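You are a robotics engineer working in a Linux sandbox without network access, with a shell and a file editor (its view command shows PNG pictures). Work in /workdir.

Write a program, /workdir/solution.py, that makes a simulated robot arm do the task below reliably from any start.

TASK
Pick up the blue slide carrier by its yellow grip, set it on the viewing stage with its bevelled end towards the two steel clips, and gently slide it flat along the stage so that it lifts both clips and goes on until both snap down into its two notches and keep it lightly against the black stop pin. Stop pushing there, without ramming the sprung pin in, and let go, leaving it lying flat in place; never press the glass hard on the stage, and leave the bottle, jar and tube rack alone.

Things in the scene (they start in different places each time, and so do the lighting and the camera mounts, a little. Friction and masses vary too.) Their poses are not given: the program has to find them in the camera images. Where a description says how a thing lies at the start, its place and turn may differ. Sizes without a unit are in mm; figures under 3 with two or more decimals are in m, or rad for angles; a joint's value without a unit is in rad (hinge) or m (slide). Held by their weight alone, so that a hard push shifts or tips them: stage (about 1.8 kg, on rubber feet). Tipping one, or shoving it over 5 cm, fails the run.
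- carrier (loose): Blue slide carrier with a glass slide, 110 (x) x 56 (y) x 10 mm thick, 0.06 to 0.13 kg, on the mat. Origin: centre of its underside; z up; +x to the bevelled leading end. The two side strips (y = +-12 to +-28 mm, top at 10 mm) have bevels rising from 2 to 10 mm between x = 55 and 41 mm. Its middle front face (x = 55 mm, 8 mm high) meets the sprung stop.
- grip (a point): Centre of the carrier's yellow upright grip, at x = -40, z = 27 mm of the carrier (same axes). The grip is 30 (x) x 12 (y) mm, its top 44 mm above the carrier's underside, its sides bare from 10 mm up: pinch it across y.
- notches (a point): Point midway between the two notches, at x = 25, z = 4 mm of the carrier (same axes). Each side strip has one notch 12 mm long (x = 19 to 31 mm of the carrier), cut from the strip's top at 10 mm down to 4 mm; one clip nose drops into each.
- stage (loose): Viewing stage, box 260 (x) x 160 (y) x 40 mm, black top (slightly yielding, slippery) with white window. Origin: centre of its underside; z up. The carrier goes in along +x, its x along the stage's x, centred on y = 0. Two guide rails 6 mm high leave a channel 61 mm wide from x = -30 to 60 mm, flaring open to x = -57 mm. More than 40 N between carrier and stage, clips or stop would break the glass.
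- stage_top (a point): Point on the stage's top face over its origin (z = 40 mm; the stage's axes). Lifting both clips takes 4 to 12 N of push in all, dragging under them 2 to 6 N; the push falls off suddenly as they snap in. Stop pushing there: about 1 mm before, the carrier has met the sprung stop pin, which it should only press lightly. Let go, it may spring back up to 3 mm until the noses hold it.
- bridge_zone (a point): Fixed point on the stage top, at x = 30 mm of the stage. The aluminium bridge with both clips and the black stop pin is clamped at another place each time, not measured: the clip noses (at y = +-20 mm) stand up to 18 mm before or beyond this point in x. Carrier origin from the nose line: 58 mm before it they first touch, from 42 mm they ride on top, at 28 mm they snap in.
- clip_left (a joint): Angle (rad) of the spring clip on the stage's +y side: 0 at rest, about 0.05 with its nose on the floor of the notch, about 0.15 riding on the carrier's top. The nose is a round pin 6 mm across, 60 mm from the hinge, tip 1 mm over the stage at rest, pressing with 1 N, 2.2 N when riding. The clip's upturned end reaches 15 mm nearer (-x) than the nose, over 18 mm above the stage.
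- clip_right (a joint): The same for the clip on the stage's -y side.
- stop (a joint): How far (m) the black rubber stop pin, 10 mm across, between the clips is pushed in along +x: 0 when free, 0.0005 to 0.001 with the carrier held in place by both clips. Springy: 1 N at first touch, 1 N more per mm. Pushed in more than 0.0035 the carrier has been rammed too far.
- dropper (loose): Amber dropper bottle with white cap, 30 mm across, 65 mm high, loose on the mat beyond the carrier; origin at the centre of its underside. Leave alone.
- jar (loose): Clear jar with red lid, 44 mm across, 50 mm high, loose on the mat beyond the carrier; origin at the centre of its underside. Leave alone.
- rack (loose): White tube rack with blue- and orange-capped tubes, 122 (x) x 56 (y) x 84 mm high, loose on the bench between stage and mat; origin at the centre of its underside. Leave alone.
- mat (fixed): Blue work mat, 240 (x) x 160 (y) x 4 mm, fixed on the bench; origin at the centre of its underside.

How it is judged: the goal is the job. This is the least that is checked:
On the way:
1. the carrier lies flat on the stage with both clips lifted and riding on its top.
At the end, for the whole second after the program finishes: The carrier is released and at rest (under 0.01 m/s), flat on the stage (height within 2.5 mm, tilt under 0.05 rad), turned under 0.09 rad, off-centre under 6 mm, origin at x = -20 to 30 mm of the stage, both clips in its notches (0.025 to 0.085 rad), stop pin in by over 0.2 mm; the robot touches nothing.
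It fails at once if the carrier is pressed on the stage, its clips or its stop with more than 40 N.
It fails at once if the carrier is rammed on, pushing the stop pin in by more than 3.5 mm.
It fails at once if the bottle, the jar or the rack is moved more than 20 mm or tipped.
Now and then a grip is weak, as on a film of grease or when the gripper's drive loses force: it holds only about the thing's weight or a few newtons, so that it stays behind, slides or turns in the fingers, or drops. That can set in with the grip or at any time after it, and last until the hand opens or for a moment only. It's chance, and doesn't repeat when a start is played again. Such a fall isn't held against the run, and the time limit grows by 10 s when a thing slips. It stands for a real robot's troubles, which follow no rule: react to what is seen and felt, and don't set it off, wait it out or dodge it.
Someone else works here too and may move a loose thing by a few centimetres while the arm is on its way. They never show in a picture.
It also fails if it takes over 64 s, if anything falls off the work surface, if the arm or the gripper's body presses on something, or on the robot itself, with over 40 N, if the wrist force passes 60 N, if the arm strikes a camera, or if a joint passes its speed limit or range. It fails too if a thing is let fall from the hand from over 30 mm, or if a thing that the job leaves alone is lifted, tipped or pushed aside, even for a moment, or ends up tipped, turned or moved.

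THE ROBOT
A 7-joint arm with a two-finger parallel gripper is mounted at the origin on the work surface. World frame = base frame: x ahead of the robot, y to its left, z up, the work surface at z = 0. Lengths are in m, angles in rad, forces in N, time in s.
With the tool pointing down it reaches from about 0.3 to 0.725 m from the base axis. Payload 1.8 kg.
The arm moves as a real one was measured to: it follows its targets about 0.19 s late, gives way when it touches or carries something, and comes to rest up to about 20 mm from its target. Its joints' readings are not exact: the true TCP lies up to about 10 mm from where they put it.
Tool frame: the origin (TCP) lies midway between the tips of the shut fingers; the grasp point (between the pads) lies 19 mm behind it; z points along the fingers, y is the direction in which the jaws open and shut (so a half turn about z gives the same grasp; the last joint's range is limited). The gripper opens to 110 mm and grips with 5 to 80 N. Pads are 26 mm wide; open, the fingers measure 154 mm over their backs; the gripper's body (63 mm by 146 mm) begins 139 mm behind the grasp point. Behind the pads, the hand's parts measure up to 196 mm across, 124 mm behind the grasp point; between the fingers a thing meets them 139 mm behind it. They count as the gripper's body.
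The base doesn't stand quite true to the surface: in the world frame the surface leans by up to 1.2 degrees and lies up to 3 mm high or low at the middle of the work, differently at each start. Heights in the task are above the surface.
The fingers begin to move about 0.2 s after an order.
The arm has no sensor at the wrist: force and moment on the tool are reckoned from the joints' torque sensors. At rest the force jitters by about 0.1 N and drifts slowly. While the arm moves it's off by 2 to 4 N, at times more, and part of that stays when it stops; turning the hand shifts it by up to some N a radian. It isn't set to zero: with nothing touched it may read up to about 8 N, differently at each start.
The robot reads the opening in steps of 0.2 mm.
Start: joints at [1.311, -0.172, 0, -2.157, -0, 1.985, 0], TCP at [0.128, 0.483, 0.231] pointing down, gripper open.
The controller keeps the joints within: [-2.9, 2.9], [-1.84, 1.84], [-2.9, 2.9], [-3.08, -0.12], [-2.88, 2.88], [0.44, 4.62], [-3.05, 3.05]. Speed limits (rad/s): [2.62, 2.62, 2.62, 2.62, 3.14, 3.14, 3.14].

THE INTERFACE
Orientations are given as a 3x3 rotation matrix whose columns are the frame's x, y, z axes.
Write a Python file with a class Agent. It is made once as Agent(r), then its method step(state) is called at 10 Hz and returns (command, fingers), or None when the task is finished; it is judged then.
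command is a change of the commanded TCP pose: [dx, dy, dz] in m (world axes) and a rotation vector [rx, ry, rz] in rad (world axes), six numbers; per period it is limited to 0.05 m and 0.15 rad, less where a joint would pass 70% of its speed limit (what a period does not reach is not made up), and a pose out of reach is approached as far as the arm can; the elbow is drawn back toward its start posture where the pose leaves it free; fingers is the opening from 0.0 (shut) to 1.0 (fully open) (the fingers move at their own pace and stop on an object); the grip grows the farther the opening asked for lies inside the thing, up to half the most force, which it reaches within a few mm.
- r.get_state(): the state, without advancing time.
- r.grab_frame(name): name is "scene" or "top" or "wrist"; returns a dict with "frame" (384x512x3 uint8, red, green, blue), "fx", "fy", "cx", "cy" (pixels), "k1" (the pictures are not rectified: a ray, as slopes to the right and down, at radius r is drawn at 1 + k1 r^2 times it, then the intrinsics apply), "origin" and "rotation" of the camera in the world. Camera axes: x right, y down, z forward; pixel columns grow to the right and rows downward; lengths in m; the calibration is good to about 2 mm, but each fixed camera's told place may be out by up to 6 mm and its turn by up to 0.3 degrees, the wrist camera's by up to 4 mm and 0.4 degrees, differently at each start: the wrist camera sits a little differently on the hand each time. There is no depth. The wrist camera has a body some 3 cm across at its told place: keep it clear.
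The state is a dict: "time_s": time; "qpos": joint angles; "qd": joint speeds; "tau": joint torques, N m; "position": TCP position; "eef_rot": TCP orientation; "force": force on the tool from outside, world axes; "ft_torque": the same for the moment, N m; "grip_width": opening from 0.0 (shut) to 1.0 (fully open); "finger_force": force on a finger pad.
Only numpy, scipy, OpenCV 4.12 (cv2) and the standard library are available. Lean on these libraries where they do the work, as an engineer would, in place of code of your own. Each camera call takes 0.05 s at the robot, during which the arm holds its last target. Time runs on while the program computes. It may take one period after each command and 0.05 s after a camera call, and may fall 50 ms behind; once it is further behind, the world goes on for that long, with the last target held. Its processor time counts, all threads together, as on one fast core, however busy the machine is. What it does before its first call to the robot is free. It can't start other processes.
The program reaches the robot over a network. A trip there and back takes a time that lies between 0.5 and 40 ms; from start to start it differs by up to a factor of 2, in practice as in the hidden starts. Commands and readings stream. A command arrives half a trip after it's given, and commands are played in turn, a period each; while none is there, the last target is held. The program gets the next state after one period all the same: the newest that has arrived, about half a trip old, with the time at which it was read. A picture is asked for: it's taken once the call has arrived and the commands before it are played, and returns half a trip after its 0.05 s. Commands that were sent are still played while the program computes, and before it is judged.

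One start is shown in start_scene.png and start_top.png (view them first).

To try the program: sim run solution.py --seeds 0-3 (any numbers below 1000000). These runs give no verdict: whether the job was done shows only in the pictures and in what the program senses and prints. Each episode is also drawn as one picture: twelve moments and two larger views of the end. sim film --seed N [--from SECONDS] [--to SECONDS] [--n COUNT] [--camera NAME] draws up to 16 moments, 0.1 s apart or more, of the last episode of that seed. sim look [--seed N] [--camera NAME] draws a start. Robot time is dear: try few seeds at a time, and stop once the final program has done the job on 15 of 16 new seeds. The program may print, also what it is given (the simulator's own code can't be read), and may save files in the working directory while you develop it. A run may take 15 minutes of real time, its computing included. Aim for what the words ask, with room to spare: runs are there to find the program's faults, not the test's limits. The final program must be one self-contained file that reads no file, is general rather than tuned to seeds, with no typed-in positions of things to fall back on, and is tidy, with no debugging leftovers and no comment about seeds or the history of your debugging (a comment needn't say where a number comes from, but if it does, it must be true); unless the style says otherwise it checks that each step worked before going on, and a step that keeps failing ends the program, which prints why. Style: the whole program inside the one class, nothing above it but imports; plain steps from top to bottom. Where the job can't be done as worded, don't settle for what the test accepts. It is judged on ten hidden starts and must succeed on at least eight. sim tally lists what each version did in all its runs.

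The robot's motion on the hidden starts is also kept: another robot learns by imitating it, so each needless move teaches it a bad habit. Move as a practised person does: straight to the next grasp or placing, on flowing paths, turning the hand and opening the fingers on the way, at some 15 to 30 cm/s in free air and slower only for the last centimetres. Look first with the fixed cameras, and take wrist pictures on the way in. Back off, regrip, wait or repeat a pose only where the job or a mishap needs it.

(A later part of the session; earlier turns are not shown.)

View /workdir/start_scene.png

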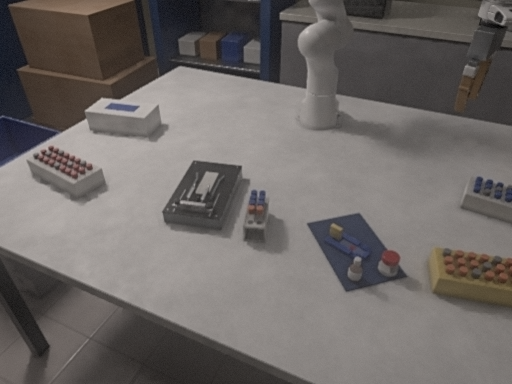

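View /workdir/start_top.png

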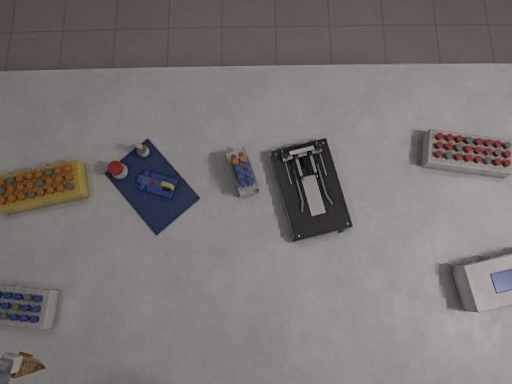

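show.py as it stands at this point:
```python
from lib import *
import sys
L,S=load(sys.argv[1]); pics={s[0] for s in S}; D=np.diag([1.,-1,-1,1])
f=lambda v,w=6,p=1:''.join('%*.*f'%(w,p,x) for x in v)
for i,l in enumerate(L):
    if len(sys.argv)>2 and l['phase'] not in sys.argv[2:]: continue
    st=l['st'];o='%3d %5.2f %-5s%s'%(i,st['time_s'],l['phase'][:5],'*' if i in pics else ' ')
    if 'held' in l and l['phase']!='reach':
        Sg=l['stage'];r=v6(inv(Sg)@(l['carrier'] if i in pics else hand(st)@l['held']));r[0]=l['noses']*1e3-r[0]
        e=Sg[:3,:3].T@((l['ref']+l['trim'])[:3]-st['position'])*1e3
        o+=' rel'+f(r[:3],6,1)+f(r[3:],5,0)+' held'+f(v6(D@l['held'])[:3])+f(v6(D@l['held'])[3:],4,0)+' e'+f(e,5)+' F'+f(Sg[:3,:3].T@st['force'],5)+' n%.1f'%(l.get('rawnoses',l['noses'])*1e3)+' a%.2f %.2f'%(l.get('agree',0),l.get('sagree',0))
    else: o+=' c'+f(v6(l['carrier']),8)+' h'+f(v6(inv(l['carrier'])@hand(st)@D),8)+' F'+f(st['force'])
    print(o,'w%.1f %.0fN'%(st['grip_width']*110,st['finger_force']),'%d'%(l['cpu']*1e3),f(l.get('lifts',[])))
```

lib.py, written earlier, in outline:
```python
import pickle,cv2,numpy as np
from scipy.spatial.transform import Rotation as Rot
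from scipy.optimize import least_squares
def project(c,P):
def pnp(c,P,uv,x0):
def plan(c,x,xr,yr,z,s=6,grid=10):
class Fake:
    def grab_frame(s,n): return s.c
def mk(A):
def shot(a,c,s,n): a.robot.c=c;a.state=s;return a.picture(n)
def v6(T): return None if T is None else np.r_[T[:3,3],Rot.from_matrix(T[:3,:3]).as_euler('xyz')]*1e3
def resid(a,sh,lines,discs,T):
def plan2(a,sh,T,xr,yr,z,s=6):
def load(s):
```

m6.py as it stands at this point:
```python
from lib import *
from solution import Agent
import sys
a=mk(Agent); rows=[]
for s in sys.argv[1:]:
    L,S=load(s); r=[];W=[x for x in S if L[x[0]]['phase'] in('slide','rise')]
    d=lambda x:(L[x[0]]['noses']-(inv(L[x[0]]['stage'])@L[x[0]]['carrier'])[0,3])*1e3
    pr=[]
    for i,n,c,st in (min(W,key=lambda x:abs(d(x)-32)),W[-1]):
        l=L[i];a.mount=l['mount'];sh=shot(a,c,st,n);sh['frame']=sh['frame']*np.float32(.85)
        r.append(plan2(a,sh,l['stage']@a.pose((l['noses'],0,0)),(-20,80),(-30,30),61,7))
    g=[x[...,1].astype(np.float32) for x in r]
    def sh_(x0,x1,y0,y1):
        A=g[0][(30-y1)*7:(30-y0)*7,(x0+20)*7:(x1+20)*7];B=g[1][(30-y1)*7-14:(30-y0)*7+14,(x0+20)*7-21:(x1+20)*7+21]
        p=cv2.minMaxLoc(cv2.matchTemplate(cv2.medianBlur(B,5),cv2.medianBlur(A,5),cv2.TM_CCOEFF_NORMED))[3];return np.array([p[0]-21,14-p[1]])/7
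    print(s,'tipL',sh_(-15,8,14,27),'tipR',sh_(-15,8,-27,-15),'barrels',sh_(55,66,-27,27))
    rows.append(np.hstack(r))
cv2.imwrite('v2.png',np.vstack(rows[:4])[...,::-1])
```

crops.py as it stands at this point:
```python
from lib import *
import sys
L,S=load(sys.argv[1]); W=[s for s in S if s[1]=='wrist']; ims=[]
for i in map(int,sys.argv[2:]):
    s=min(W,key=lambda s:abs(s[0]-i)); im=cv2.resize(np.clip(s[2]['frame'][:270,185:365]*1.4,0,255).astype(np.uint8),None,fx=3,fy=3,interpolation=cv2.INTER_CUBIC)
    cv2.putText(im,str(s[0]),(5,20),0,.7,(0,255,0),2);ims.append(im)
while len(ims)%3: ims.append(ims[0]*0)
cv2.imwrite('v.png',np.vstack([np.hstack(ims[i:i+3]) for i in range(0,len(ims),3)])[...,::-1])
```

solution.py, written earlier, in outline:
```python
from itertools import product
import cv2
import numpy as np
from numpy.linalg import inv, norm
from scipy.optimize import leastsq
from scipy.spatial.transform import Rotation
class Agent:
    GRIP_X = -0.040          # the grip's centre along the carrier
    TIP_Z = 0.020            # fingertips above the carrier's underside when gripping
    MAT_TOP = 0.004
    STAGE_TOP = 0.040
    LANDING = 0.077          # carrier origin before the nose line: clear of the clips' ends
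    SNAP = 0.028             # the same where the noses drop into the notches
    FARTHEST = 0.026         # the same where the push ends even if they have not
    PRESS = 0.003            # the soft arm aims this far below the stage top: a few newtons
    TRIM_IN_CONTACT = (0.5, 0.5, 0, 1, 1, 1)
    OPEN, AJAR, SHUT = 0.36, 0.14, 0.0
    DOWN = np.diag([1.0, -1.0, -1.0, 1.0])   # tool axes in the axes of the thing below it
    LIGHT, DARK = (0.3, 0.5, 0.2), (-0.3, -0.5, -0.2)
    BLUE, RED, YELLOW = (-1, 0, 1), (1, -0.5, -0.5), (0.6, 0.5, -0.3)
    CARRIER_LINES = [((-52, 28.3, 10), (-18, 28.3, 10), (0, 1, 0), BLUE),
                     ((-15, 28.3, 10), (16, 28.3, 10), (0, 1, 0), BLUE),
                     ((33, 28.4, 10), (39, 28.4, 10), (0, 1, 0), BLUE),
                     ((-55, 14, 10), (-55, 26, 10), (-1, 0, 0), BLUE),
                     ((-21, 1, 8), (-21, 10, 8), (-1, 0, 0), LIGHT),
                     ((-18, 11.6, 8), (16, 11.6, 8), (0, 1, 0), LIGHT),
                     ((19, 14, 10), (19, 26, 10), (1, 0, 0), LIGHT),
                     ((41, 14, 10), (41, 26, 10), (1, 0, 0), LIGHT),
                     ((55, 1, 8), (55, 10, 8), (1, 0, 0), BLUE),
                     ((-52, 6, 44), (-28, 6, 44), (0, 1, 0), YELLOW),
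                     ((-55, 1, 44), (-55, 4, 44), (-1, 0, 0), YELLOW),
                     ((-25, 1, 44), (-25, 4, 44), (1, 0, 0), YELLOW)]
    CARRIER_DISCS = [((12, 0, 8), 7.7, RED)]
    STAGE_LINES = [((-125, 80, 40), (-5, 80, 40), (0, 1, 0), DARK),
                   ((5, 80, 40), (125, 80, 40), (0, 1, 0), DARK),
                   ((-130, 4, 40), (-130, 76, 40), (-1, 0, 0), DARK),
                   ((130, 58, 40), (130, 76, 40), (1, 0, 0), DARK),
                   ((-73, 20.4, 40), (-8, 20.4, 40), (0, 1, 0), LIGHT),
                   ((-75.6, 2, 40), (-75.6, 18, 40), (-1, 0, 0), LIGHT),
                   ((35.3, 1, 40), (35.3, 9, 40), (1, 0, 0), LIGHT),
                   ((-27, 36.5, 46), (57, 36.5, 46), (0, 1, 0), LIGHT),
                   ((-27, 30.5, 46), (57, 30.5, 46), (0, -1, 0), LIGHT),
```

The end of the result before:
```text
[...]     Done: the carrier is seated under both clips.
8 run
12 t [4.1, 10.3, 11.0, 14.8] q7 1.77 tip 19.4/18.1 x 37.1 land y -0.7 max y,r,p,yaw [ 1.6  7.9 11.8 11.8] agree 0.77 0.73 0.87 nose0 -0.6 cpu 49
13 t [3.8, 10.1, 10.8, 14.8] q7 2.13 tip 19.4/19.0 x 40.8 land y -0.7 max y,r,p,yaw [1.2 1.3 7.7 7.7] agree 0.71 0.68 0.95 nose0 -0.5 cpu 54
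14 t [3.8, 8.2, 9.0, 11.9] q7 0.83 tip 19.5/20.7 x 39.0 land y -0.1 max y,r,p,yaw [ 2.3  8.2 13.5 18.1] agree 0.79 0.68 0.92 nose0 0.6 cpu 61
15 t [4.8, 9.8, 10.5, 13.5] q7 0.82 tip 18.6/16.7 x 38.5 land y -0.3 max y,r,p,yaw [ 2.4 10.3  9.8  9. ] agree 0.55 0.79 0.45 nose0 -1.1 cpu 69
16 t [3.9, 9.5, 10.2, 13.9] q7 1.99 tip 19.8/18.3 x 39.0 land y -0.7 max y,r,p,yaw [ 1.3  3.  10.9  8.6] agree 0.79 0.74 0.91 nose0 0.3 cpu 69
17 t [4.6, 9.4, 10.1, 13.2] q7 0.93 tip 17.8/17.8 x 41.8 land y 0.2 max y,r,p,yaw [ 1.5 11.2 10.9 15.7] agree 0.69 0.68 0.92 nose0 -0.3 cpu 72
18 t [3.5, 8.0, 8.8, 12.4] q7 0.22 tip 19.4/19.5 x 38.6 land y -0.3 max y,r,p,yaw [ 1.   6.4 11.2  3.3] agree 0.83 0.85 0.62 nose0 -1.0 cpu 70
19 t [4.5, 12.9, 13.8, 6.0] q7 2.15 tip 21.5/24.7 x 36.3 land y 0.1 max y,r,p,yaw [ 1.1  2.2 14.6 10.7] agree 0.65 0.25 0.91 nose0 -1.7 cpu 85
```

```bash
cd /workdir; python3 show.py 19 | sed -n '30,72p' | grep '\*' | cut -c1-170; python3 show.py 18 slide let_go rise| tail -18 | cut -c1-50,110-; python3 - <<'E'
from lib import *
for s in(15,18):
    L,S=load(s);print([(i,l['phase'],round(float(l['sagree']),2)) for i,l in enumerate(L) if l['sagree']<.85 and i in [x[0] for x in S]])
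E
python3 m6.py 18 19 15; python3 crops.py 19 39 44 47
```

View /workdir/v.png

View /workdir/v2.png

```text
 30  3.37 reach* c   595.2   122.9    10.2     4.1     2.0 -1910.1 h   -34.1    -1.1   119.5    -6.8   -20.4     0.8 F  -3.3  -2.3   2.9 w39.5 0N 62 
 33  3.73 reach* c   594.4   125.4     8.6     2.0     2.8 -1899.7 h   -34.9     3.7    71.3    -0.0   -19.1   -19.8 F  -2.3  -2.2   4.9 w39.5 0N 36 
 44  4.90 carry* rel  48.4 224.5   8.8   -1   11-1656 held  41.9  -0.1 -20.8  -0  -0   1 e  3.3  1.1  6.8 F -1.9 -5.6  6.4 n27.0 a0.75 0.96 w9.9 40N 20 
 45  5.07 carry* rel  48.5 224.6   8.7   -3   13-1658 held  42.0  -0.1 -20.7  -0  -0  -1 e  3.2  0.3 13.9 F -0.5 -4.6  3.1 n27.0 a0.79 0.96 w11.3 9N 18 
 47  5.33 carry* rel  48.2 224.8   9.9   -1   14-1656 held  42.1  -0.4 -20.6  -0  -0  -2 e  2.4 -1.3 32.2 F  0.3 -5.1  2.1 n27.0 a0.88 0.96 w11.5 7N 22 
 49  5.58 carry* rel  41.8 224.9  22.2   15   22-1653 held  44.4   1.2 -20.7  -0  -0  -9 e -2.6 -5.1 48.5 F  0.0 -4.2 -0.7 n27.0 a0.46 0.96 w11.1 7N 32 
 50  5.74 carry* rel  41.8 224.9  22.2   15   22-1653 held  44.4   1.2 -20.7  -0  -0  -9 e -2.6 -4.7 33.9 F -1.8 -4.7  0.5 n27.0 a0.25 0.96 w4.2 0N 70 
 56  6.40 reach* c   600.4   125.6    10.2     6.0     0.2 -1904.9 h   -42.5    -2.1    79.0    10.2    26.5    14.5 F  -0.4  -2.8   2.0 w37.6 0N 71 
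 59  6.82 reach* c   600.0   125.4     9.9     3.0     1.5 -1905.8 h   -41.3    -2.6    76.1     9.9    20.4    16.7 F  -0.8  -2.3   5.1 w39.5 0N 34 
 88 11.07 slide* rel  43.9   1.0  40.0    4    9  4.9  0.4  5.6 n12.4 a0.96 1.00 w9.9 40N 39 
 89 11.24 slide* rel  41.7   1.0  40.1    5    8  3.1  0.5  3.8 n12.3 a0.93 0.99 w9.9 40N 36 
 90 11.41 slide* rel  35.7   0.6  40.1    4    4  2.8 -0.6  2.3 n11.9 a0.93 1.00 w9.9 40N 59   17.0  17.3
 91 11.57 slide* rel  32.2   0.2  40.1    5    1  2.7 -2.0  3.9 n12.2 a0.92 0.99 w9.9 40N 43   14.1  14.6
 92 11.74 slide* rel  31.7   0.1  40.1    5    1  1.9 -0.9  4.6 n12.3 a0.96 1.00 w9.9 40N 38   12.9  14.5
 93 11.91 slide* rel  31.7   0.1  40.1    6    1  2.1 -1.0  4.9 n12.3 a0.96 1.00 w9.9 40N 41   13.4  14.3
 94 12.07 slide* rel  31.7   0.1  40.0    6    0  2.7 -1.3  4.0 n12.3 a0.96 1.00 w9.9 40N 43   13.6  14.3
 95 12.24 slide* rel  31.3   0.2  40.0    6    0  1.0 -1.8  2.7 n12.1 a0.92 1.00 w9.9 40N 27   13.6  14.3
 96 12.41 let_g* rel  27.6   0.2  40.0    7   -3  4.0  1.1  4.4 n12.1 a0.92 0.99 w9.9 40N 58    6.9   5.8
 97 12.57 let_g  rel  27.4   0.3  39.9    7   -3  4.5  1.1  6.4 n12.1 a0.92 0.99 w9.9 40N 2    6.9   5.8
 98 12.68 let_g  rel  27.4   0.3  39.9    7   -3  4.2  1.1  5.8 n12.1 a0.92 0.99 w9.9 40N 2    6.9   5.8
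 99 12.78 let_g  rel  27.4   0.4  39.8    8   -3  0.6  0.2  1.1 n12.1 a0.92 0.99 w30.5 0N 2    6.9   5.8
100 12.88 rise * rel  27.6   0.2  40.1    6   -4  0.7 -0.2  1.3 n12.0 a0.86 1.00 w38.6 0N 45    7.6   8.1
101 13.04 rise   rel  27.6   0.3  40.1    7   -3  0.9 -0.5  2.0 n12.0 a0.86 1.00 w39.5 0N 2    7.6   8.1
102 13.14 rise   rel  27.1   0.4  40.5    7   -4  0.3 -0.2  0.2 n12.0 a0.86 1.00 w39.5 0N 0    7.6   8.1
103 13.24 rise   rel  25.1   0.8  44.6    8   -7  1.2 -1.4 -2.0 n12.0 a0.86 1.00 w39.5 0N 1    7.6   8.1
104 13.34 rise   rel  23.5   1.5  55.1   10   -7  1.2 -1.9 -1.7 n12.0 a0.86 1.00 w39.5 0N 1    7.6   8.1
105 13.44 rise   rel  22.0   2.3  70.5   12   -8  1.2 -1.0 -1.1 n12.0 a0.86 1.00 w39.5 0N 2    7.6   8.1
[(73, 'carry', 0.45), (77, 'carry', 0.79)]
[(52, 'carry', 0.62)]
18 tipL [-0.86  0.  ] tipR [-0.86  1.14] barrels [0.29 0.  ]
19 tipL [-1.43 -0.43] tipR [-1.29  1.  ] barrels [ 0.   -0.14]
15 tipL [-1.43  0.14] tipR [-1.43  1.14] barrels [ 0.14 -0.14]
```

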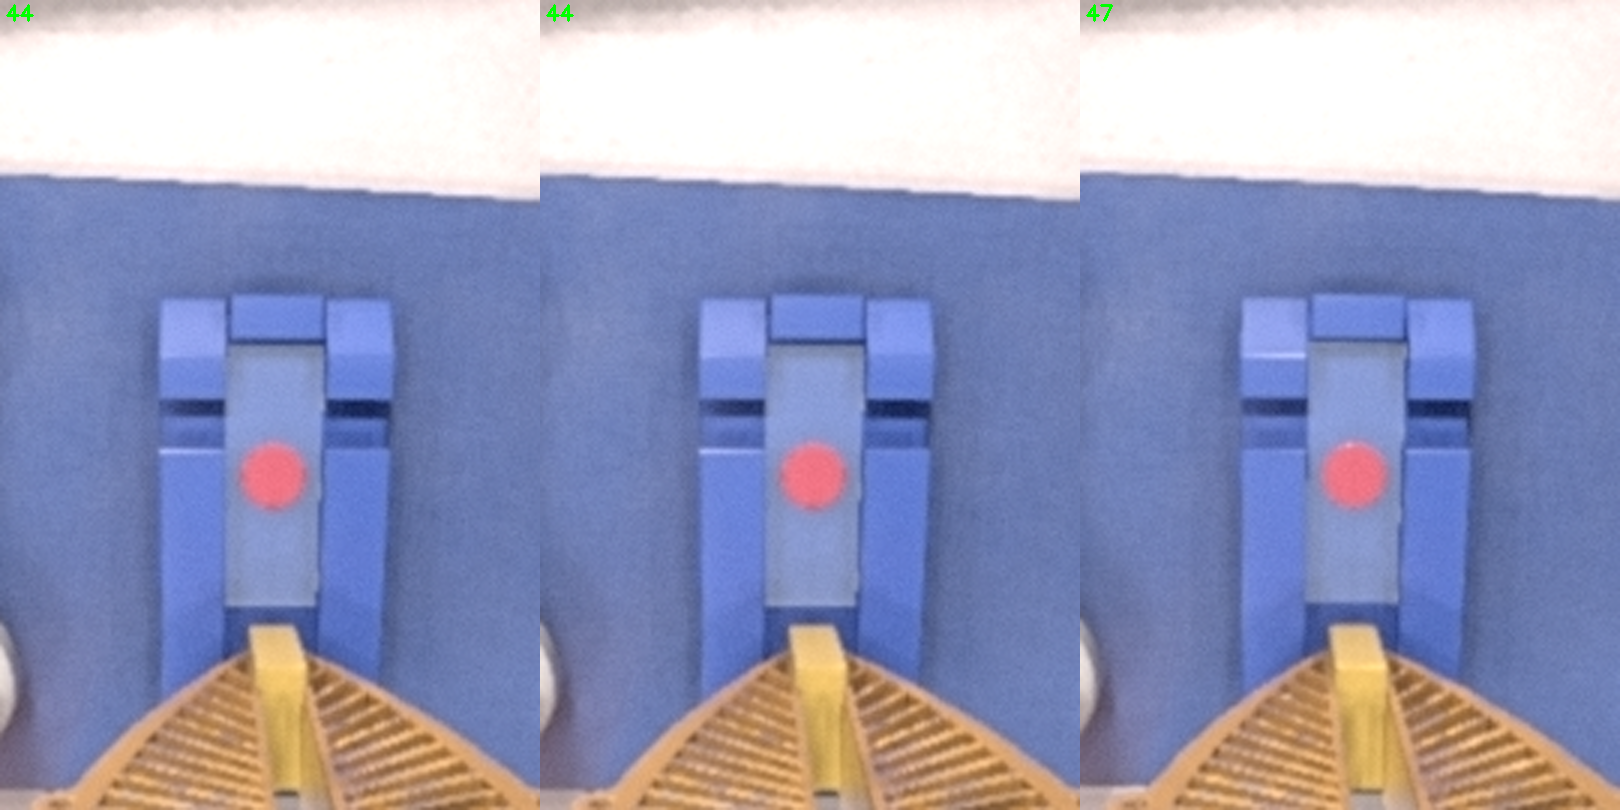

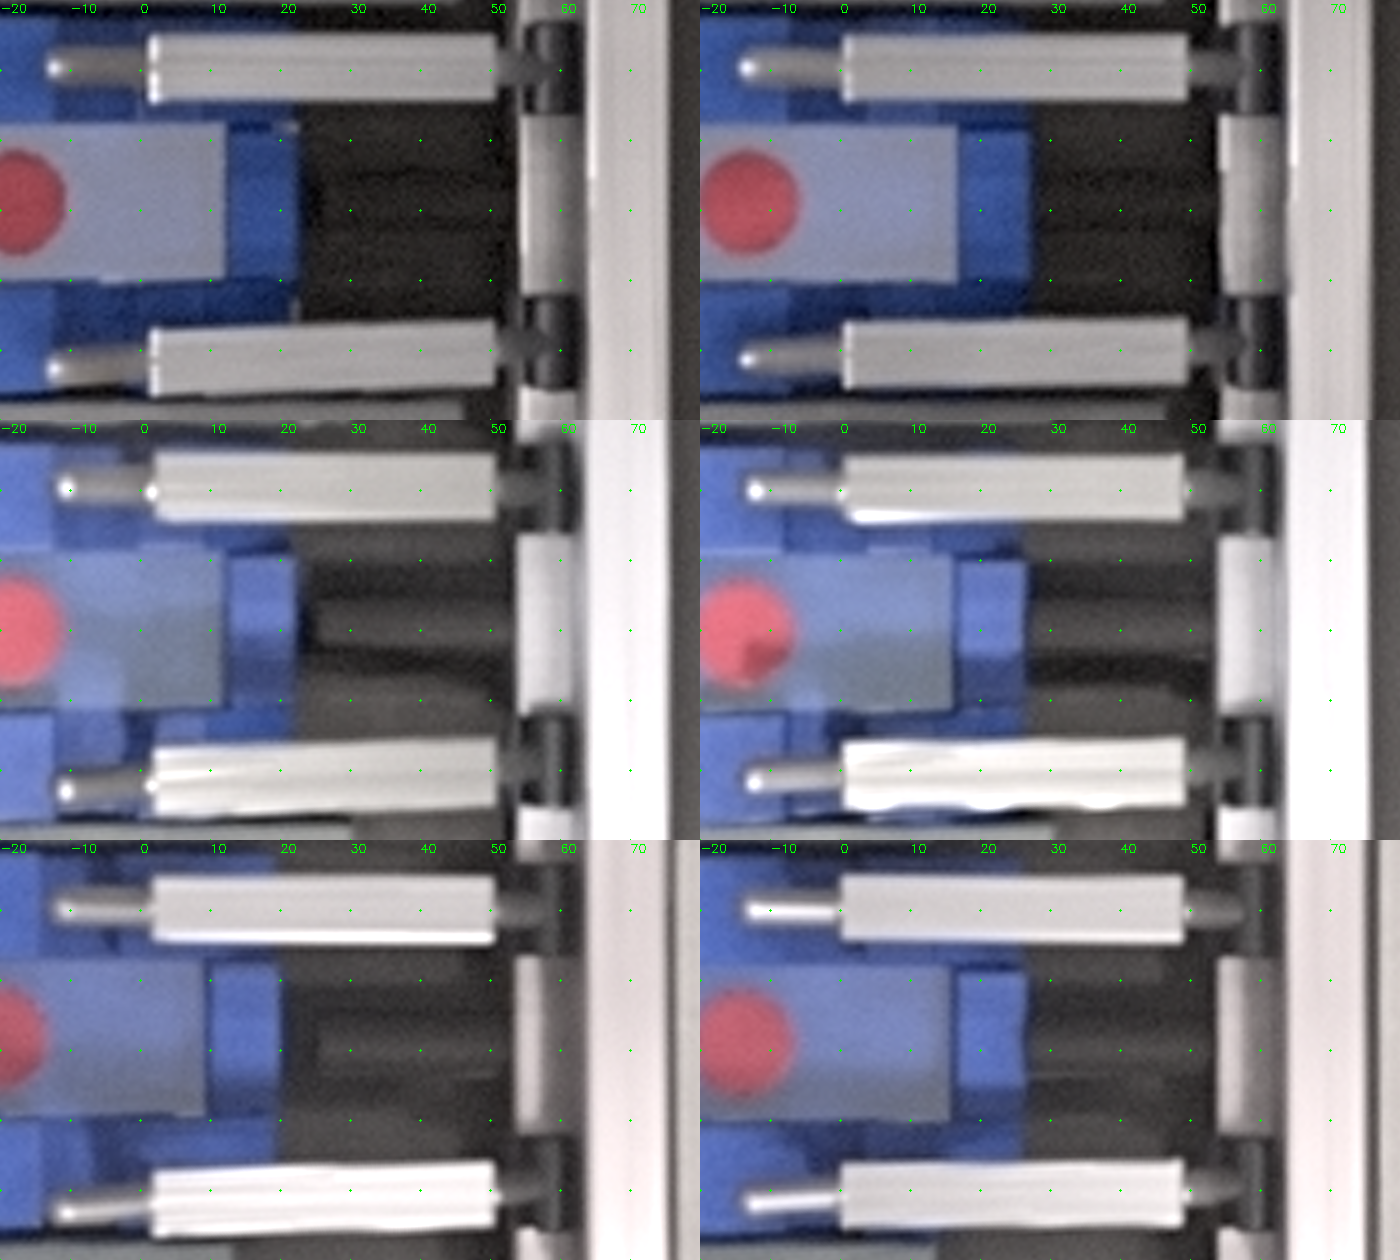

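```bash
cd /workdir; cat > m9.py <<'E'
from lib import *
from solution import Agent
a=mk(Agent)
for s in [0,1,5,6,7,8,9,11]+list(range(12,20)):
  L,S=load(s);z=[];z0=[]
  for i,n,c,st in [x for x in S if L[x[0]]['phase']=='slide'][2:5]:
    l=L[i];a.mount=l['mount'];sh=shot(a,c,st,n)
    C,ag=a.fit(sh,a.carrier_edges,l['carrier'],(.004,.001,.004,.001,.001,.02),(4,2));z.append((inv(l['stage'])@C)[2,3]*1e3)
    z0.append((inv(l['stage'])@sh['hand']@[m for m in L if m['phase']=='set_down'][-1]['held'])[2,3]*1e3)
  print(s,'refit',np.array(z),'from grasp',np.array(z0))
E
python3 m9.py
```

```text
0 refit [40.64 40.88 40.49] from grasp [40.48 40.57 40.52]
1 refit [41.48 41.7  41.58] from grasp [41.72 41.87 41.99]
5 refit [40.39 40.83 41.  ] from grasp [40.9  41.09 41.25]
6 refit [40.61 40.71 40.73] from grasp [40.55 40.54 40.61]
7 refit [40.98 41.3  41.55] from grasp [41.11 41.21 41.32]
8 refit [40.55 40.79 41.18] from grasp [38.97 39.05 39.04]
9 refit [40.29 40.74 40.86] from grasp [40.09 40.25 40.4 ]
11 refit [43.31 43.1  43.1 ] from grasp [40.86 40.27 40.43]
12 refit [41.49 41.6  41.5 ] from grasp [40.77 40.77 40.93]
13 refit [40.95 41.25 41.66] from grasp [40.84 41.03 41.14]
14 refit [41.24 41.4  41.22] from grasp [40.77 40.81 40.82]
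15 refit [41.36 41.3  40.9 ] from grasp [38.79 38.69 38.67]
16 refit [40.11 40.25 40.5 ] from grasp [39.69 39.84 39.97]
17 refit [40.66 40.97 40.85] from grasp [39.83 39.95 39.92]
18 refit [40.61 40.8  41.1 ] from grasp [39.51 39.59 39.76]
19 refit [42.86 43.89 44.2 ] from grasp [43.41 43.84 43.9 ]
```

```bash
cd /workdir; python3 show.py 19 | sed -n '60,78p;108,160p' | cut -c1-165; python3 show.py 11 set_down slide| head -16| cut -c1-165
```

```text
 59  6.82 reach* c   600.0   125.4     9.9     3.0     1.5 -1905.8 h   -41.3    -2.6    76.1     9.9    20.4    16.7 F  -0.8  -2.3   5.1 w39.5 0N 34 
 60  6.97 reach  c   600.0   125.4     9.9     3.0     1.5 -1905.8 h   -37.6    -6.1    60.9    -5.9     6.4    13.7 F  -0.4  -4.7   2.2 w39.5 0N 3 
 61  7.08 reach  c   600.0   125.4     9.9     3.0     1.5 -1905.8 h   -36.6    -6.6    49.8   -10.8     1.0    12.5 F  -1.8  -4.6   3.5 w39.5 0N 3 
 62  7.17 reach  c   600.0   125.4     9.9     3.0     1.5 -1905.8 h   -36.4    -6.3    39.4   -13.1    -1.8    11.0 F  -1.0  -3.8   3.1 w39.5 0N 2 
 63  7.28 reach  c   600.0   125.4     9.9     3.0     1.5 -1905.8 h   -36.3    -6.1    31.5   -14.4    -3.6     9.2 F  -1.2  -3.1   2.9 w39.5 0N 2 
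 64  7.38 reach  c   600.0   125.4     9.9     3.0     1.5 -1905.8 h   -36.5    -5.4    26.9   -13.3    -4.1     7.4 F  -2.7  -5.0   3.0 w39.5 0N 3 
 65  7.47 reach  c   600.0   125.4     9.9     3.0     1.5 -1905.8 h   -37.2    -4.5    24.2   -10.7    -3.5     5.7 F  -3.3  -4.9   3.5 w39.5 0N 4 
 66  7.58 reach  c   600.0   125.4     9.9     3.0     1.5 -1905.8 h   -38.0    -3.7    22.5    -8.0    -2.7     4.2 F  -2.5  -5.5   3.1 w39.5 0N 3 
 67  7.67 reach  c   600.0   125.4     9.9     3.0     1.5 -1905.8 h   -38.6    -3.0    21.5    -5.7    -2.0     3.0 F  -2.0  -5.1   3.5 w39.5 0N 1 
 68  7.78 grip   rel  44.4 219.1  10.8    1   -0-1653 held  44.4   1.2 -20.7  -0  -0  -9 e 10.4  2.9 -0.4 F -1.1 -5.7  2.6 n27.0 a0.83 0.96 w39.5 0N 2 
 69  7.88 grip   rel  43.9 219.3  10.6    2    0-1653 held  44.4   1.2 -20.7  -0  -0  -9 e 10.1  2.7 -0.4 F -0.9 -5.9  2.6 n27.0 a0.83 0.96 w39.5 0N 1 
 70  7.97 grip   rel  43.6 219.4  10.6    3    0-1654 held  44.4   1.2 -20.7  -0  -0  -9 e  9.9  2.7 -0.5 F -1.8 -5.8  2.2 n27.0 a0.83 0.96 w39.5 0N 1 
 71  8.07 grip   rel  43.4 219.3  10.6    3    1-1654 held  44.4   1.2 -20.7  -0  -0  -9 e  9.8  2.8 -0.5 F -2.5 -5.6  2.0 n27.0 a0.83 0.96 w16.9 0N 0 
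 72  8.18 carry* rel  43.6 226.2  10.3    4    1-1642 held  37.7   0.1 -21.1  -0  -0   3 e  9.7  2.9  6.1 F -3.1 -4.4  3.0 n27.0 a0.79 0.96 w9.5 40N 23 
 73  8.33 carry* rel  43.5 226.1  10.4    5    1-1642 held  37.8   0.2 -21.0   0  -0   3 e  9.9  2.9 13.0 F -3.8 -4.6  3.1 n27.0 a0.90 0.96 w9.5 40N 17 
 74  8.50 carry  rel  42.8 226.5  10.9    6    2-1642 held  37.8   0.2 -21.0   0  -0   3 e  9.3  2.6 20.0 F -1.7 -4.5 -0.6 n27.0 a0.90 0.96 w9.5 40N 1 
 75  8.60 carry* rel  41.4 227.6  12.1    8    3-1639 held  37.5   0.0 -21.0   0  -0   6 e  7.9  1.8 30.3 F -2.6 -3.4 -0.3 n27.0 a0.80 0.96 w9.5 40N 19 
 76  8.77 carry  rel  36.2 230.6  16.9   17    9-1639 held  37.5   0.0 -21.0   0  -0   6 e  2.1 -1.6 44.0 F -0.1 -2.8 -0.8 n27.0 a0.80 0.96 w9.5 40N 2 
 77  8.87 carry* rel  33.7 232.1  21.9   22   12-1638 held  37.5   0.0 -21.1   0  -0   7 e -0.6 -3.3 64.7 F -2.3 -3.3 -1.3 n27.0 a0.83 0.96 w9.5 40N 24 
107 12.50 carry* rel  75.2  -2.7  52.1   -7   -6    4 held  35.5  -0.1 -21.5  -0   5  -4 e  3.3  3.0 -1.3 F  2.0 -3.7  1.0 n28.7 a0.72 0.94 w9.5 40N 39 
108 12.66 carry  rel  75.9  -1.8  51.1   -7   -5    6 held  35.5  -0.1 -21.5  -0   5  -4 e  3.8  2.6 -0.5 F  0.9 -3.3  0.4 n28.7 a0.72 0.94 w9.5 40N 2 
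109 12.76 carry* rel  76.6  -1.1  50.2   -7   -3    8 held  35.4   0.1 -21.5  -0   5  -3 e  4.2  2.5  0.3 F -0.3 -3.7  2.2 n28.8 a0.74 0.99 w9.5 40N 56 
110 12.92 set_d  rel  76.9  -0.6  49.6   -7   -2    7 held  35.4   0.1 -21.5  -0   5  -3 e  4.6  1.9 -2.1 F -0.8 -2.7  2.6 n28.8 a0.74 0.99 w9.5 40N 9 
111 13.02 set_d  rel  77.0  -0.4  49.5   -6   -2    6 held  35.4   0.1 -21.5  -0   5  -3 e  4.6  1.7 -5.1 F -0.7 -2.7  2.4 n28.8 a0.74 0.99 w9.5 40N 2 
112 13.12 set_d* rel  77.2  -0.2  49.0   -5   -0    5 held  35.4   0.2 -21.5  -0   5  -3 e  4.8  1.5 -7.5 F  0.0 -2.6  3.1 n28.9 a0.76 0.96 w9.5 40N 44 
113 13.28 set_d  rel  77.5  -0.2  46.7   -3    1    2 held  35.4   0.2 -21.5  -0   5  -3 e  5.0  1.5 -7.4 F  1.2 -1.4  5.8 n28.9 a0.76 0.96 w9.5 40N 2 
114 13.38 set_d* rel  76.2  -0.2  45.9   -2   -1    2 held  35.8   0.1 -21.6  -0   5  -1 e  3.8  1.5 -8.2 F  0.1 -3.4  4.8 n28.7 a0.83 0.98 w9.5 40N 28 
115 13.53 set_d  rel  75.1  -0.0  44.8   -1   -4   -0 held  35.8   0.1 -21.6  -0   5  -1 e  2.5  1.2 -7.8 F -1.9 -2.6  4.6 n28.7 a0.83 0.98 w9.5 40N 3 
116 13.63 set_d* rel  74.5  -0.0  44.2   -1   -5    1 held  36.0   0.1 -21.6  -0   5   1 e  1.7  1.2 -7.4 F -2.2 -3.4  3.6 n28.8 a0.82 0.93 w9.5 40N 34 
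117 13.80 slide* rel  74.2   0.1  40.1   -0   -6  -11 held  36.0   0.1 -25.0  -0   5 -10 e  6.6  1.0 -5.5 F -3.2 -3.3  5.3 n28.7 a0.72 0.96 w9.5 40N 34 
118 13.97 slide* rel  74.2   0.1  40.0    0   -6  -10 held  36.0   0.1 -24.9  -0   5  -9 e 11.6  0.8 -4.7 F -3.0 -3.3  6.2 n28.7 a0.75 0.97 w9.5 40N 37 
119 14.13 slide* rel  74.1   0.1  40.0    1   -7   -9 held  36.0   0.1 -24.9  -0   5  -8 e 16.4  0.8 -4.3 F -2.7 -3.3  5.6 n29.2 a0.75 0.95 w9.5 40N 44 
120 14.30 slide* rel  71.5   0.0  40.0    1   -9   -6 held  35.9   0.1 -25.4  -0   5  -7 e 17.9  0.9 -4.2 F -0.6 -2.0  5.4 n28.7 a0.69 0.99 w9.5 40N 36 
121 14.47 slide* rel  65.7   0.0  40.2    1  -11   -6 held  35.9   0.1 -25.3  -0   5  -9 e 14.6  1.1 -3.8 F -1.4 -3.2  3.5 n28.2 a0.70 0.96 w9.5 40N 38 
122 14.63 slide* rel  59.9   0.1  40.2    1  -13   -5 held  35.9   0.1 -25.2  -0   5  -8 e 10.2  1.1 -3.4 F -2.9 -4.1  2.5 n28.2 a0.72 0.93 w9.5 40N 32 
123 14.80 slide* rel  56.1   0.1  40.0    1  -15   -3 held  35.8   0.1 -25.0  -0   5  -7 e  8.8  1.1 -3.1 F -3.9 -4.8  4.9 n28.3 a0.67 0.93 w9.5 40N 33 
124 14.97 slide* rel  55.8   0.0  39.9    0  -14   -3 held  35.9   0.1 -24.5  -0   5  -8 e 13.6  1.1 -2.7 F -4.9 -2.7  5.1 n28.4 a0.75 0.93 w9.5 40N 31 
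125 15.12 slide* rel  55.4   0.0  40.1    1  -12   -1 held  35.8   0.1 -24.6  -0   5  -7 e 18.1  1.1 -3.1 F -3.3 -2.7  4.5 n28.1 a0.68 0.95 w9.5 40N 35 
126 15.28 slide* rel  55.1   0.1  40.0    0   -4   -1 held  35.9   0.1 -24.7  -0   5  -7 e 22.1  1.1 -3.3 F -4.9 -2.7  7.1 n28.4 a0.73 0.94 w9.5 40N 31 
127 15.44 slide* rel  52.7   0.3  40.0    0    1   -2 held  35.8   0.1 -24.9  -0   5  -8 e 22.4  0.8 -3.5 F -6.2 -3.3  6.9 n28.4 a0.69 0.98 w9.5 40N 32 
128 15.60 slide* rel  50.1   0.4  40.1   -0    7   -0 held  36.0   0.1 -24.5  -0   5  -8 e 22.5  0.5 -3.3 F -7.6 -4.4  8.2 n28.4 a0.72 0.95 w9.5 40N 30 
129 15.76 slide* rel  48.0   0.5  40.0   -1   11   -1 held  36.1   0.1 -24.4  -0   5  -9 e 22.6  0.2 -3.2 F -8.5 -3.1  6.8 n28.3 a0.67 0.91 w9.5 40N 29 
130 15.92 slide* rel  46.0   0.5  40.1   -1   12   -0 held  36.1   0.1 -24.3  -0   5  -8 e 22.7 -0.1 -3.2 F -8.4 -2.3  7.2 n28.6 a0.66 0.93 w9.5 40N 39 
131 16.07 slide* rel  44.6   0.4  40.1   -1   13    1 held  36.2   0.1 -24.2  -0   5  -8 e 23.4 -0.3 -3.1 F -9.7 -2.1  5.8 n28.6 a0.67 0.93 w9.5 40N 33 
132 16.23 slide* rel  42.1   0.3  40.1   -1   11    1 held  36.1   0.1 -24.6  -0   5  -8 e 21.8 -0.4 -3.2 F -6.8 -2.6  5.6 n28.6 a0.67 0.92 w9.5 40N 30 
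133 16.40 slide* rel  36.3  -0.3  40.3   -2    7   -3 held  36.3   0.1 -24.8  -0   5 -11 e 13.4 -0.0 -3.4 F -5.0 -1.7  5.5 n28.8 a0.74 0.95 w9.5 40N 57   16.6  16.1
134 16.57 slide* rel  33.4  -0.7  40.1   -2    6   -2 held  36.4   0.1 -24.3  -0   5 -10 e 10.7  0.3 -2.7 F -4.6 -1.9  5.5 n28.9 a0.71 0.95 w9.5 40N 44   16.9  16.5
135 16.73 slide* rel  32.9  -0.7  40.0   -2    6    2 held  36.5   0.2 -24.3  -0   5  -6 e 11.7  0.5 -2.8 F -4.0 -1.3  5.2 n28.9 a0.66 0.95 w9.5 40N 44   16.3  16.0
136 16.90 slide* rel  32.9  -0.8  40.0   -2    5    1 held  36.5   0.2 -24.2  -0   5  -7 e 13.3  0.5 -2.9 F -4.5 -1.6  5.4 n28.9 a0.72 0.96 w9.5 40N 44   16.4  15.9
137 17.07 slide* rel  32.9  -0.8  40.0   -2    5    2 held  36.4   0.2 -24.2  -0   5  -6 e 14.8  0.5 -3.0 F -4.3 -1.6  5.5 n28.9 a0.72 0.96 w9.5 40N 46   16.4  15.9
138 17.23 slide* rel  32.8  -0.8  40.0   -2    5    1 held  36.5   0.2 -24.2  -0   5  -8 e 16.3  0.4 -3.1 F -4.9 -1.5  5.4 n28.9 a0.68 0.95 w9.5 40N 46   16.3  16.0
139 17.40 slide* rel  32.5  -0.8  40.1   -2    4   -0 held  36.4   0.2 -24.4  -0   5  -8 e 17.0  0.4 -3.2 F -6.3 -1.4  4.7 n28.9 a0.72 0.96 w9.5 40N 44   16.5  16.3
140 17.57 slide* rel  30.1  -1.1  40.0   -2    1   -4 held  36.3   0.1 -24.9  -0   5 -11 e 13.8  0.6 -3.4 F -1.0 -3.0  0.4 n28.7 a0.71 0.95 w9.5 40N 36   16.5  16.3
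141 17.73 let_g* rel  27.8  -1.4  40.2   -2   -1   -1 held  36.4   0.1 -23.7  -0   5  -8 e  3.0  0.2  2.4 F -3.3 -3.9  4.9 n28.6 a0.78 0.96 w9.5 40N 47    6.3   7.5
142 17.88 let_g  rel  27.8  -1.4  40.1   -1   -1   -1 held  36.4   0.1 -23.7  -0   5  -8 e  3.0  0.2  2.5 F -3.5 -4.0  5.3 n28.6 a0.78 0.96 w9.5 40N 1    6.3   7.5
143 17.98 let_g  rel  27.8  -1.4  40.1   -1   -1   -1 held  36.4   0.1 -23.7  -0   5  -8 e  2.9  0.2  2.5 F -3.8 -4.3  5.0 n28.6 a0.78 0.96 w9.5 40N 2    6.3   7.5
144 18.08 let_g  rel  27.8  -1.5  40.1   -1   -1   -1 held  36.4   0.1 -23.7  -0   5  -8 e  2.9  0.4  2.5 F -0.3 -4.2  1.7 n28.6 a0.78 0.96 w30.3 0N 3    6.3   7.5
145 18.18 rise * rel  27.9  -1.2  40.0   -1   -0   -0 held  36.1   0.9 -23.9  -1   5  -6 e  2.7  1.2 11.2 F  0.8 -3.8  1.4 n28.7 a0.74 0.96 w38.6 0N 52    3.3   6.0
146 18.34 rise   rel  27.9  -1.6  40.0   -1   -0   -1 held  36.1   0.9 -23.9  -1   5  -6 e  2.8  2.0 27.9 F  0.8 -3.3  1.6 n28.7 a0.74 0.96 w39.5 0N 3    3.3   6.0
147 18.44 rise   rel  27.6  -1.5  40.5   -1   -1   -1 held  36.1   0.9 -23.9  -1   5  -6 e  2.7  2.1 42.7 F  0.8 -3.6  0.9 n28.7 a0.74 0.96 w39.5 0N 2    3.3   6.0
148 18.54 rise   rel  24.9  -0.9  45.1   -0   -9   -0 held  36.1   0.9 -23.9  -1   5  -6 e -0.0  1.7 49.9 F -1.4 -4.0 -0.2 n28.7 a0.74 0.96 w39.5 0N 1    3.3   6.0
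149 18.64 rise   rel  22.2   0.0  56.1    1  -14    1 held  36.1   0.9 -23.9  -1   5  -6 e -3.2  1.0 45.4 F  0.4 -1.2  0.6 n28.7 a0.74 0.96 w39.5 0N 1    3.3   6.0
150 18.74 rise   rel  20.3   0.9  71.4    3  -18    1 held  36.1   0.9 -23.9  -1   5  -6 e -5.8  0.3 32.4 F -0.3 -2.8  2.3 n28.7 a0.74 0.96 w39.5 0N 2    3.3   6.0
151 18.84 -      rel  19.5   1.5  86.3    4  -23    2 held  36.1   0.9 -23.9  -1   5  -6 e -6.6 -0.3 17.7 F  1.8 -3.7  2.4 n28.7 a0.74 0.96 w39.5 0N 0    3.3   6.0
161 18.38 set_d* rel  75.4   0.5  49.9   -1    1    2 held  39.0   0.2 -16.5  -0 -21   4 e -2.4  3.1  2.3 F -2.1  1.5 -1.6 n29.2 a0.78 1.00 w9.9 40N 32 
162 18.54 set_d  rel  75.8   0.4  49.4   -1    1    1 held  39.0   0.2 -16.5  -0 -21   4 e -2.2  3.1 -0.2 F -2.3  1.6 -1.1 n29.2 a0.78 1.00 w9.9 40N 2 
163 18.64 set_d* rel  76.0   0.4  48.7    0    1    0 held  38.9   0.2 -16.5  -0 -21   4 e -2.2  3.0 -2.8 F -2.1  1.7 -1.1 n29.4 a0.77 0.99 w9.9 40N 19 
164 18.81 set_d  rel  76.9  -0.2  46.6    1   -0    0 held  38.9   0.2 -16.5  -0 -21   4 e -1.3  3.7 -3.0 F -3.8  3.5 -0.5 n29.4 a0.77 0.99 w9.9 40N 1 
165 18.91 set_d* rel  77.5  -1.0  45.2    1   -1    2 held  38.9   0.2 -16.5  -0 -21   4 e -0.7  4.6 -3.5 F -2.6  3.4 -0.1 n29.6 a0.80 0.99 w9.9 40N 24 
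166 19.07 set_d  rel  78.2  -1.9  43.2    1   -2    2 held  38.9   0.2 -16.5  -0 -21   4 e  0.2  5.8 -2.6 F -3.8  1.9 -1.0 n29.6 a0.80 0.99 w9.9 40N 1 
167 19.18 slide* rel  78.9  -2.1  42.0    2   -2    0 held  38.9   0.2 -16.5  -0 -21   4 e  5.4  6.2 -1.8 F -2.0  2.0 -0.6 n30.0 a0.76 1.00 w9.9 40N 55 
168 19.40 slide* rel  78.7  -2.1  40.9    2   -1   -2 held  38.9   0.2 -16.5  -0 -21   2 e 10.7  6.4 -0.2 F -2.6  3.3 -1.0 n29.7 a0.82 1.00 w9.9 40N 27 
169 19.57 slide* rel  77.3  -2.1  40.3    4   -3    2 held  38.9   0.3 -16.5  -0 -21   8 e 14.0  6.7  0.4 F -3.7  2.9 -0.4 n29.7 a0.80 0.99 w9.9 40N 22 
170 19.73 slide* rel  74.4  -1.9  40.4    6   -4   -2 held  39.0   0.3 -16.5  -0 -21   9 e 15.2  6.7  0.4 F -4.2  1.2 -1.7 n29.7 a0.84 1.00 w9.9 40N 31 
171 19.89 slide* rel  69.8  -1.7  40.6    7   -6   -6 held  39.0   0.3 -16.5  -0 -21   9 e 13.0  6.6  0.4 F -3.7  0.7 -2.0 n29.8 a0.83 1.00 w9.9 40N 28 
172 20.05 slide* rel  64.1  -1.6  40.3    8   -8   -7 held  39.0   0.3 -16.5  -0 -21   9 e  9.8  6.5  0.8 F -3.4  2.0 -0.9 n29.2 a0.83 0.99 w9.9 40N 29 
173 20.22 slide* rel  59.9  -1.5  39.6    9   -9  -11 held  39.0   0.2 -16.5  -0 -21   5 e  8.6  6.5  1.5 F -5.2  2.9 -2.3 n29.2 a0.78 1.00 w9.9 40N 24 
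174 20.38 slide* rel  57.5  -1.2  38.9    9  -10  -13 held  38.9   0.2 -16.5  -0 -21   2 e 10.0  6.2  2.2 F -6.3  1.4 -2.3 n29.3 a0.78 1.00 w9.9 40N 29 
175 20.54 slide* rel  57.3   0.0  38.0   10   -8  -12 held  38.9   0.2 -16.5  -0 -21   2 e 14.7  5.1  3.0 F -6.9  0.9 -1.0 n29.3 a0.77 1.00 w9.9 40N 30 
176 20.71 slide* rel  56.2   0.6  37.1    9   -4  -10 held  38.8   0.1 -16.5  -0 -21  -0 e 17.9  4.2  3.6 F -9.5  1.3  0.3 n29.1 a0.73 1.00 w9.9 40N 30
```

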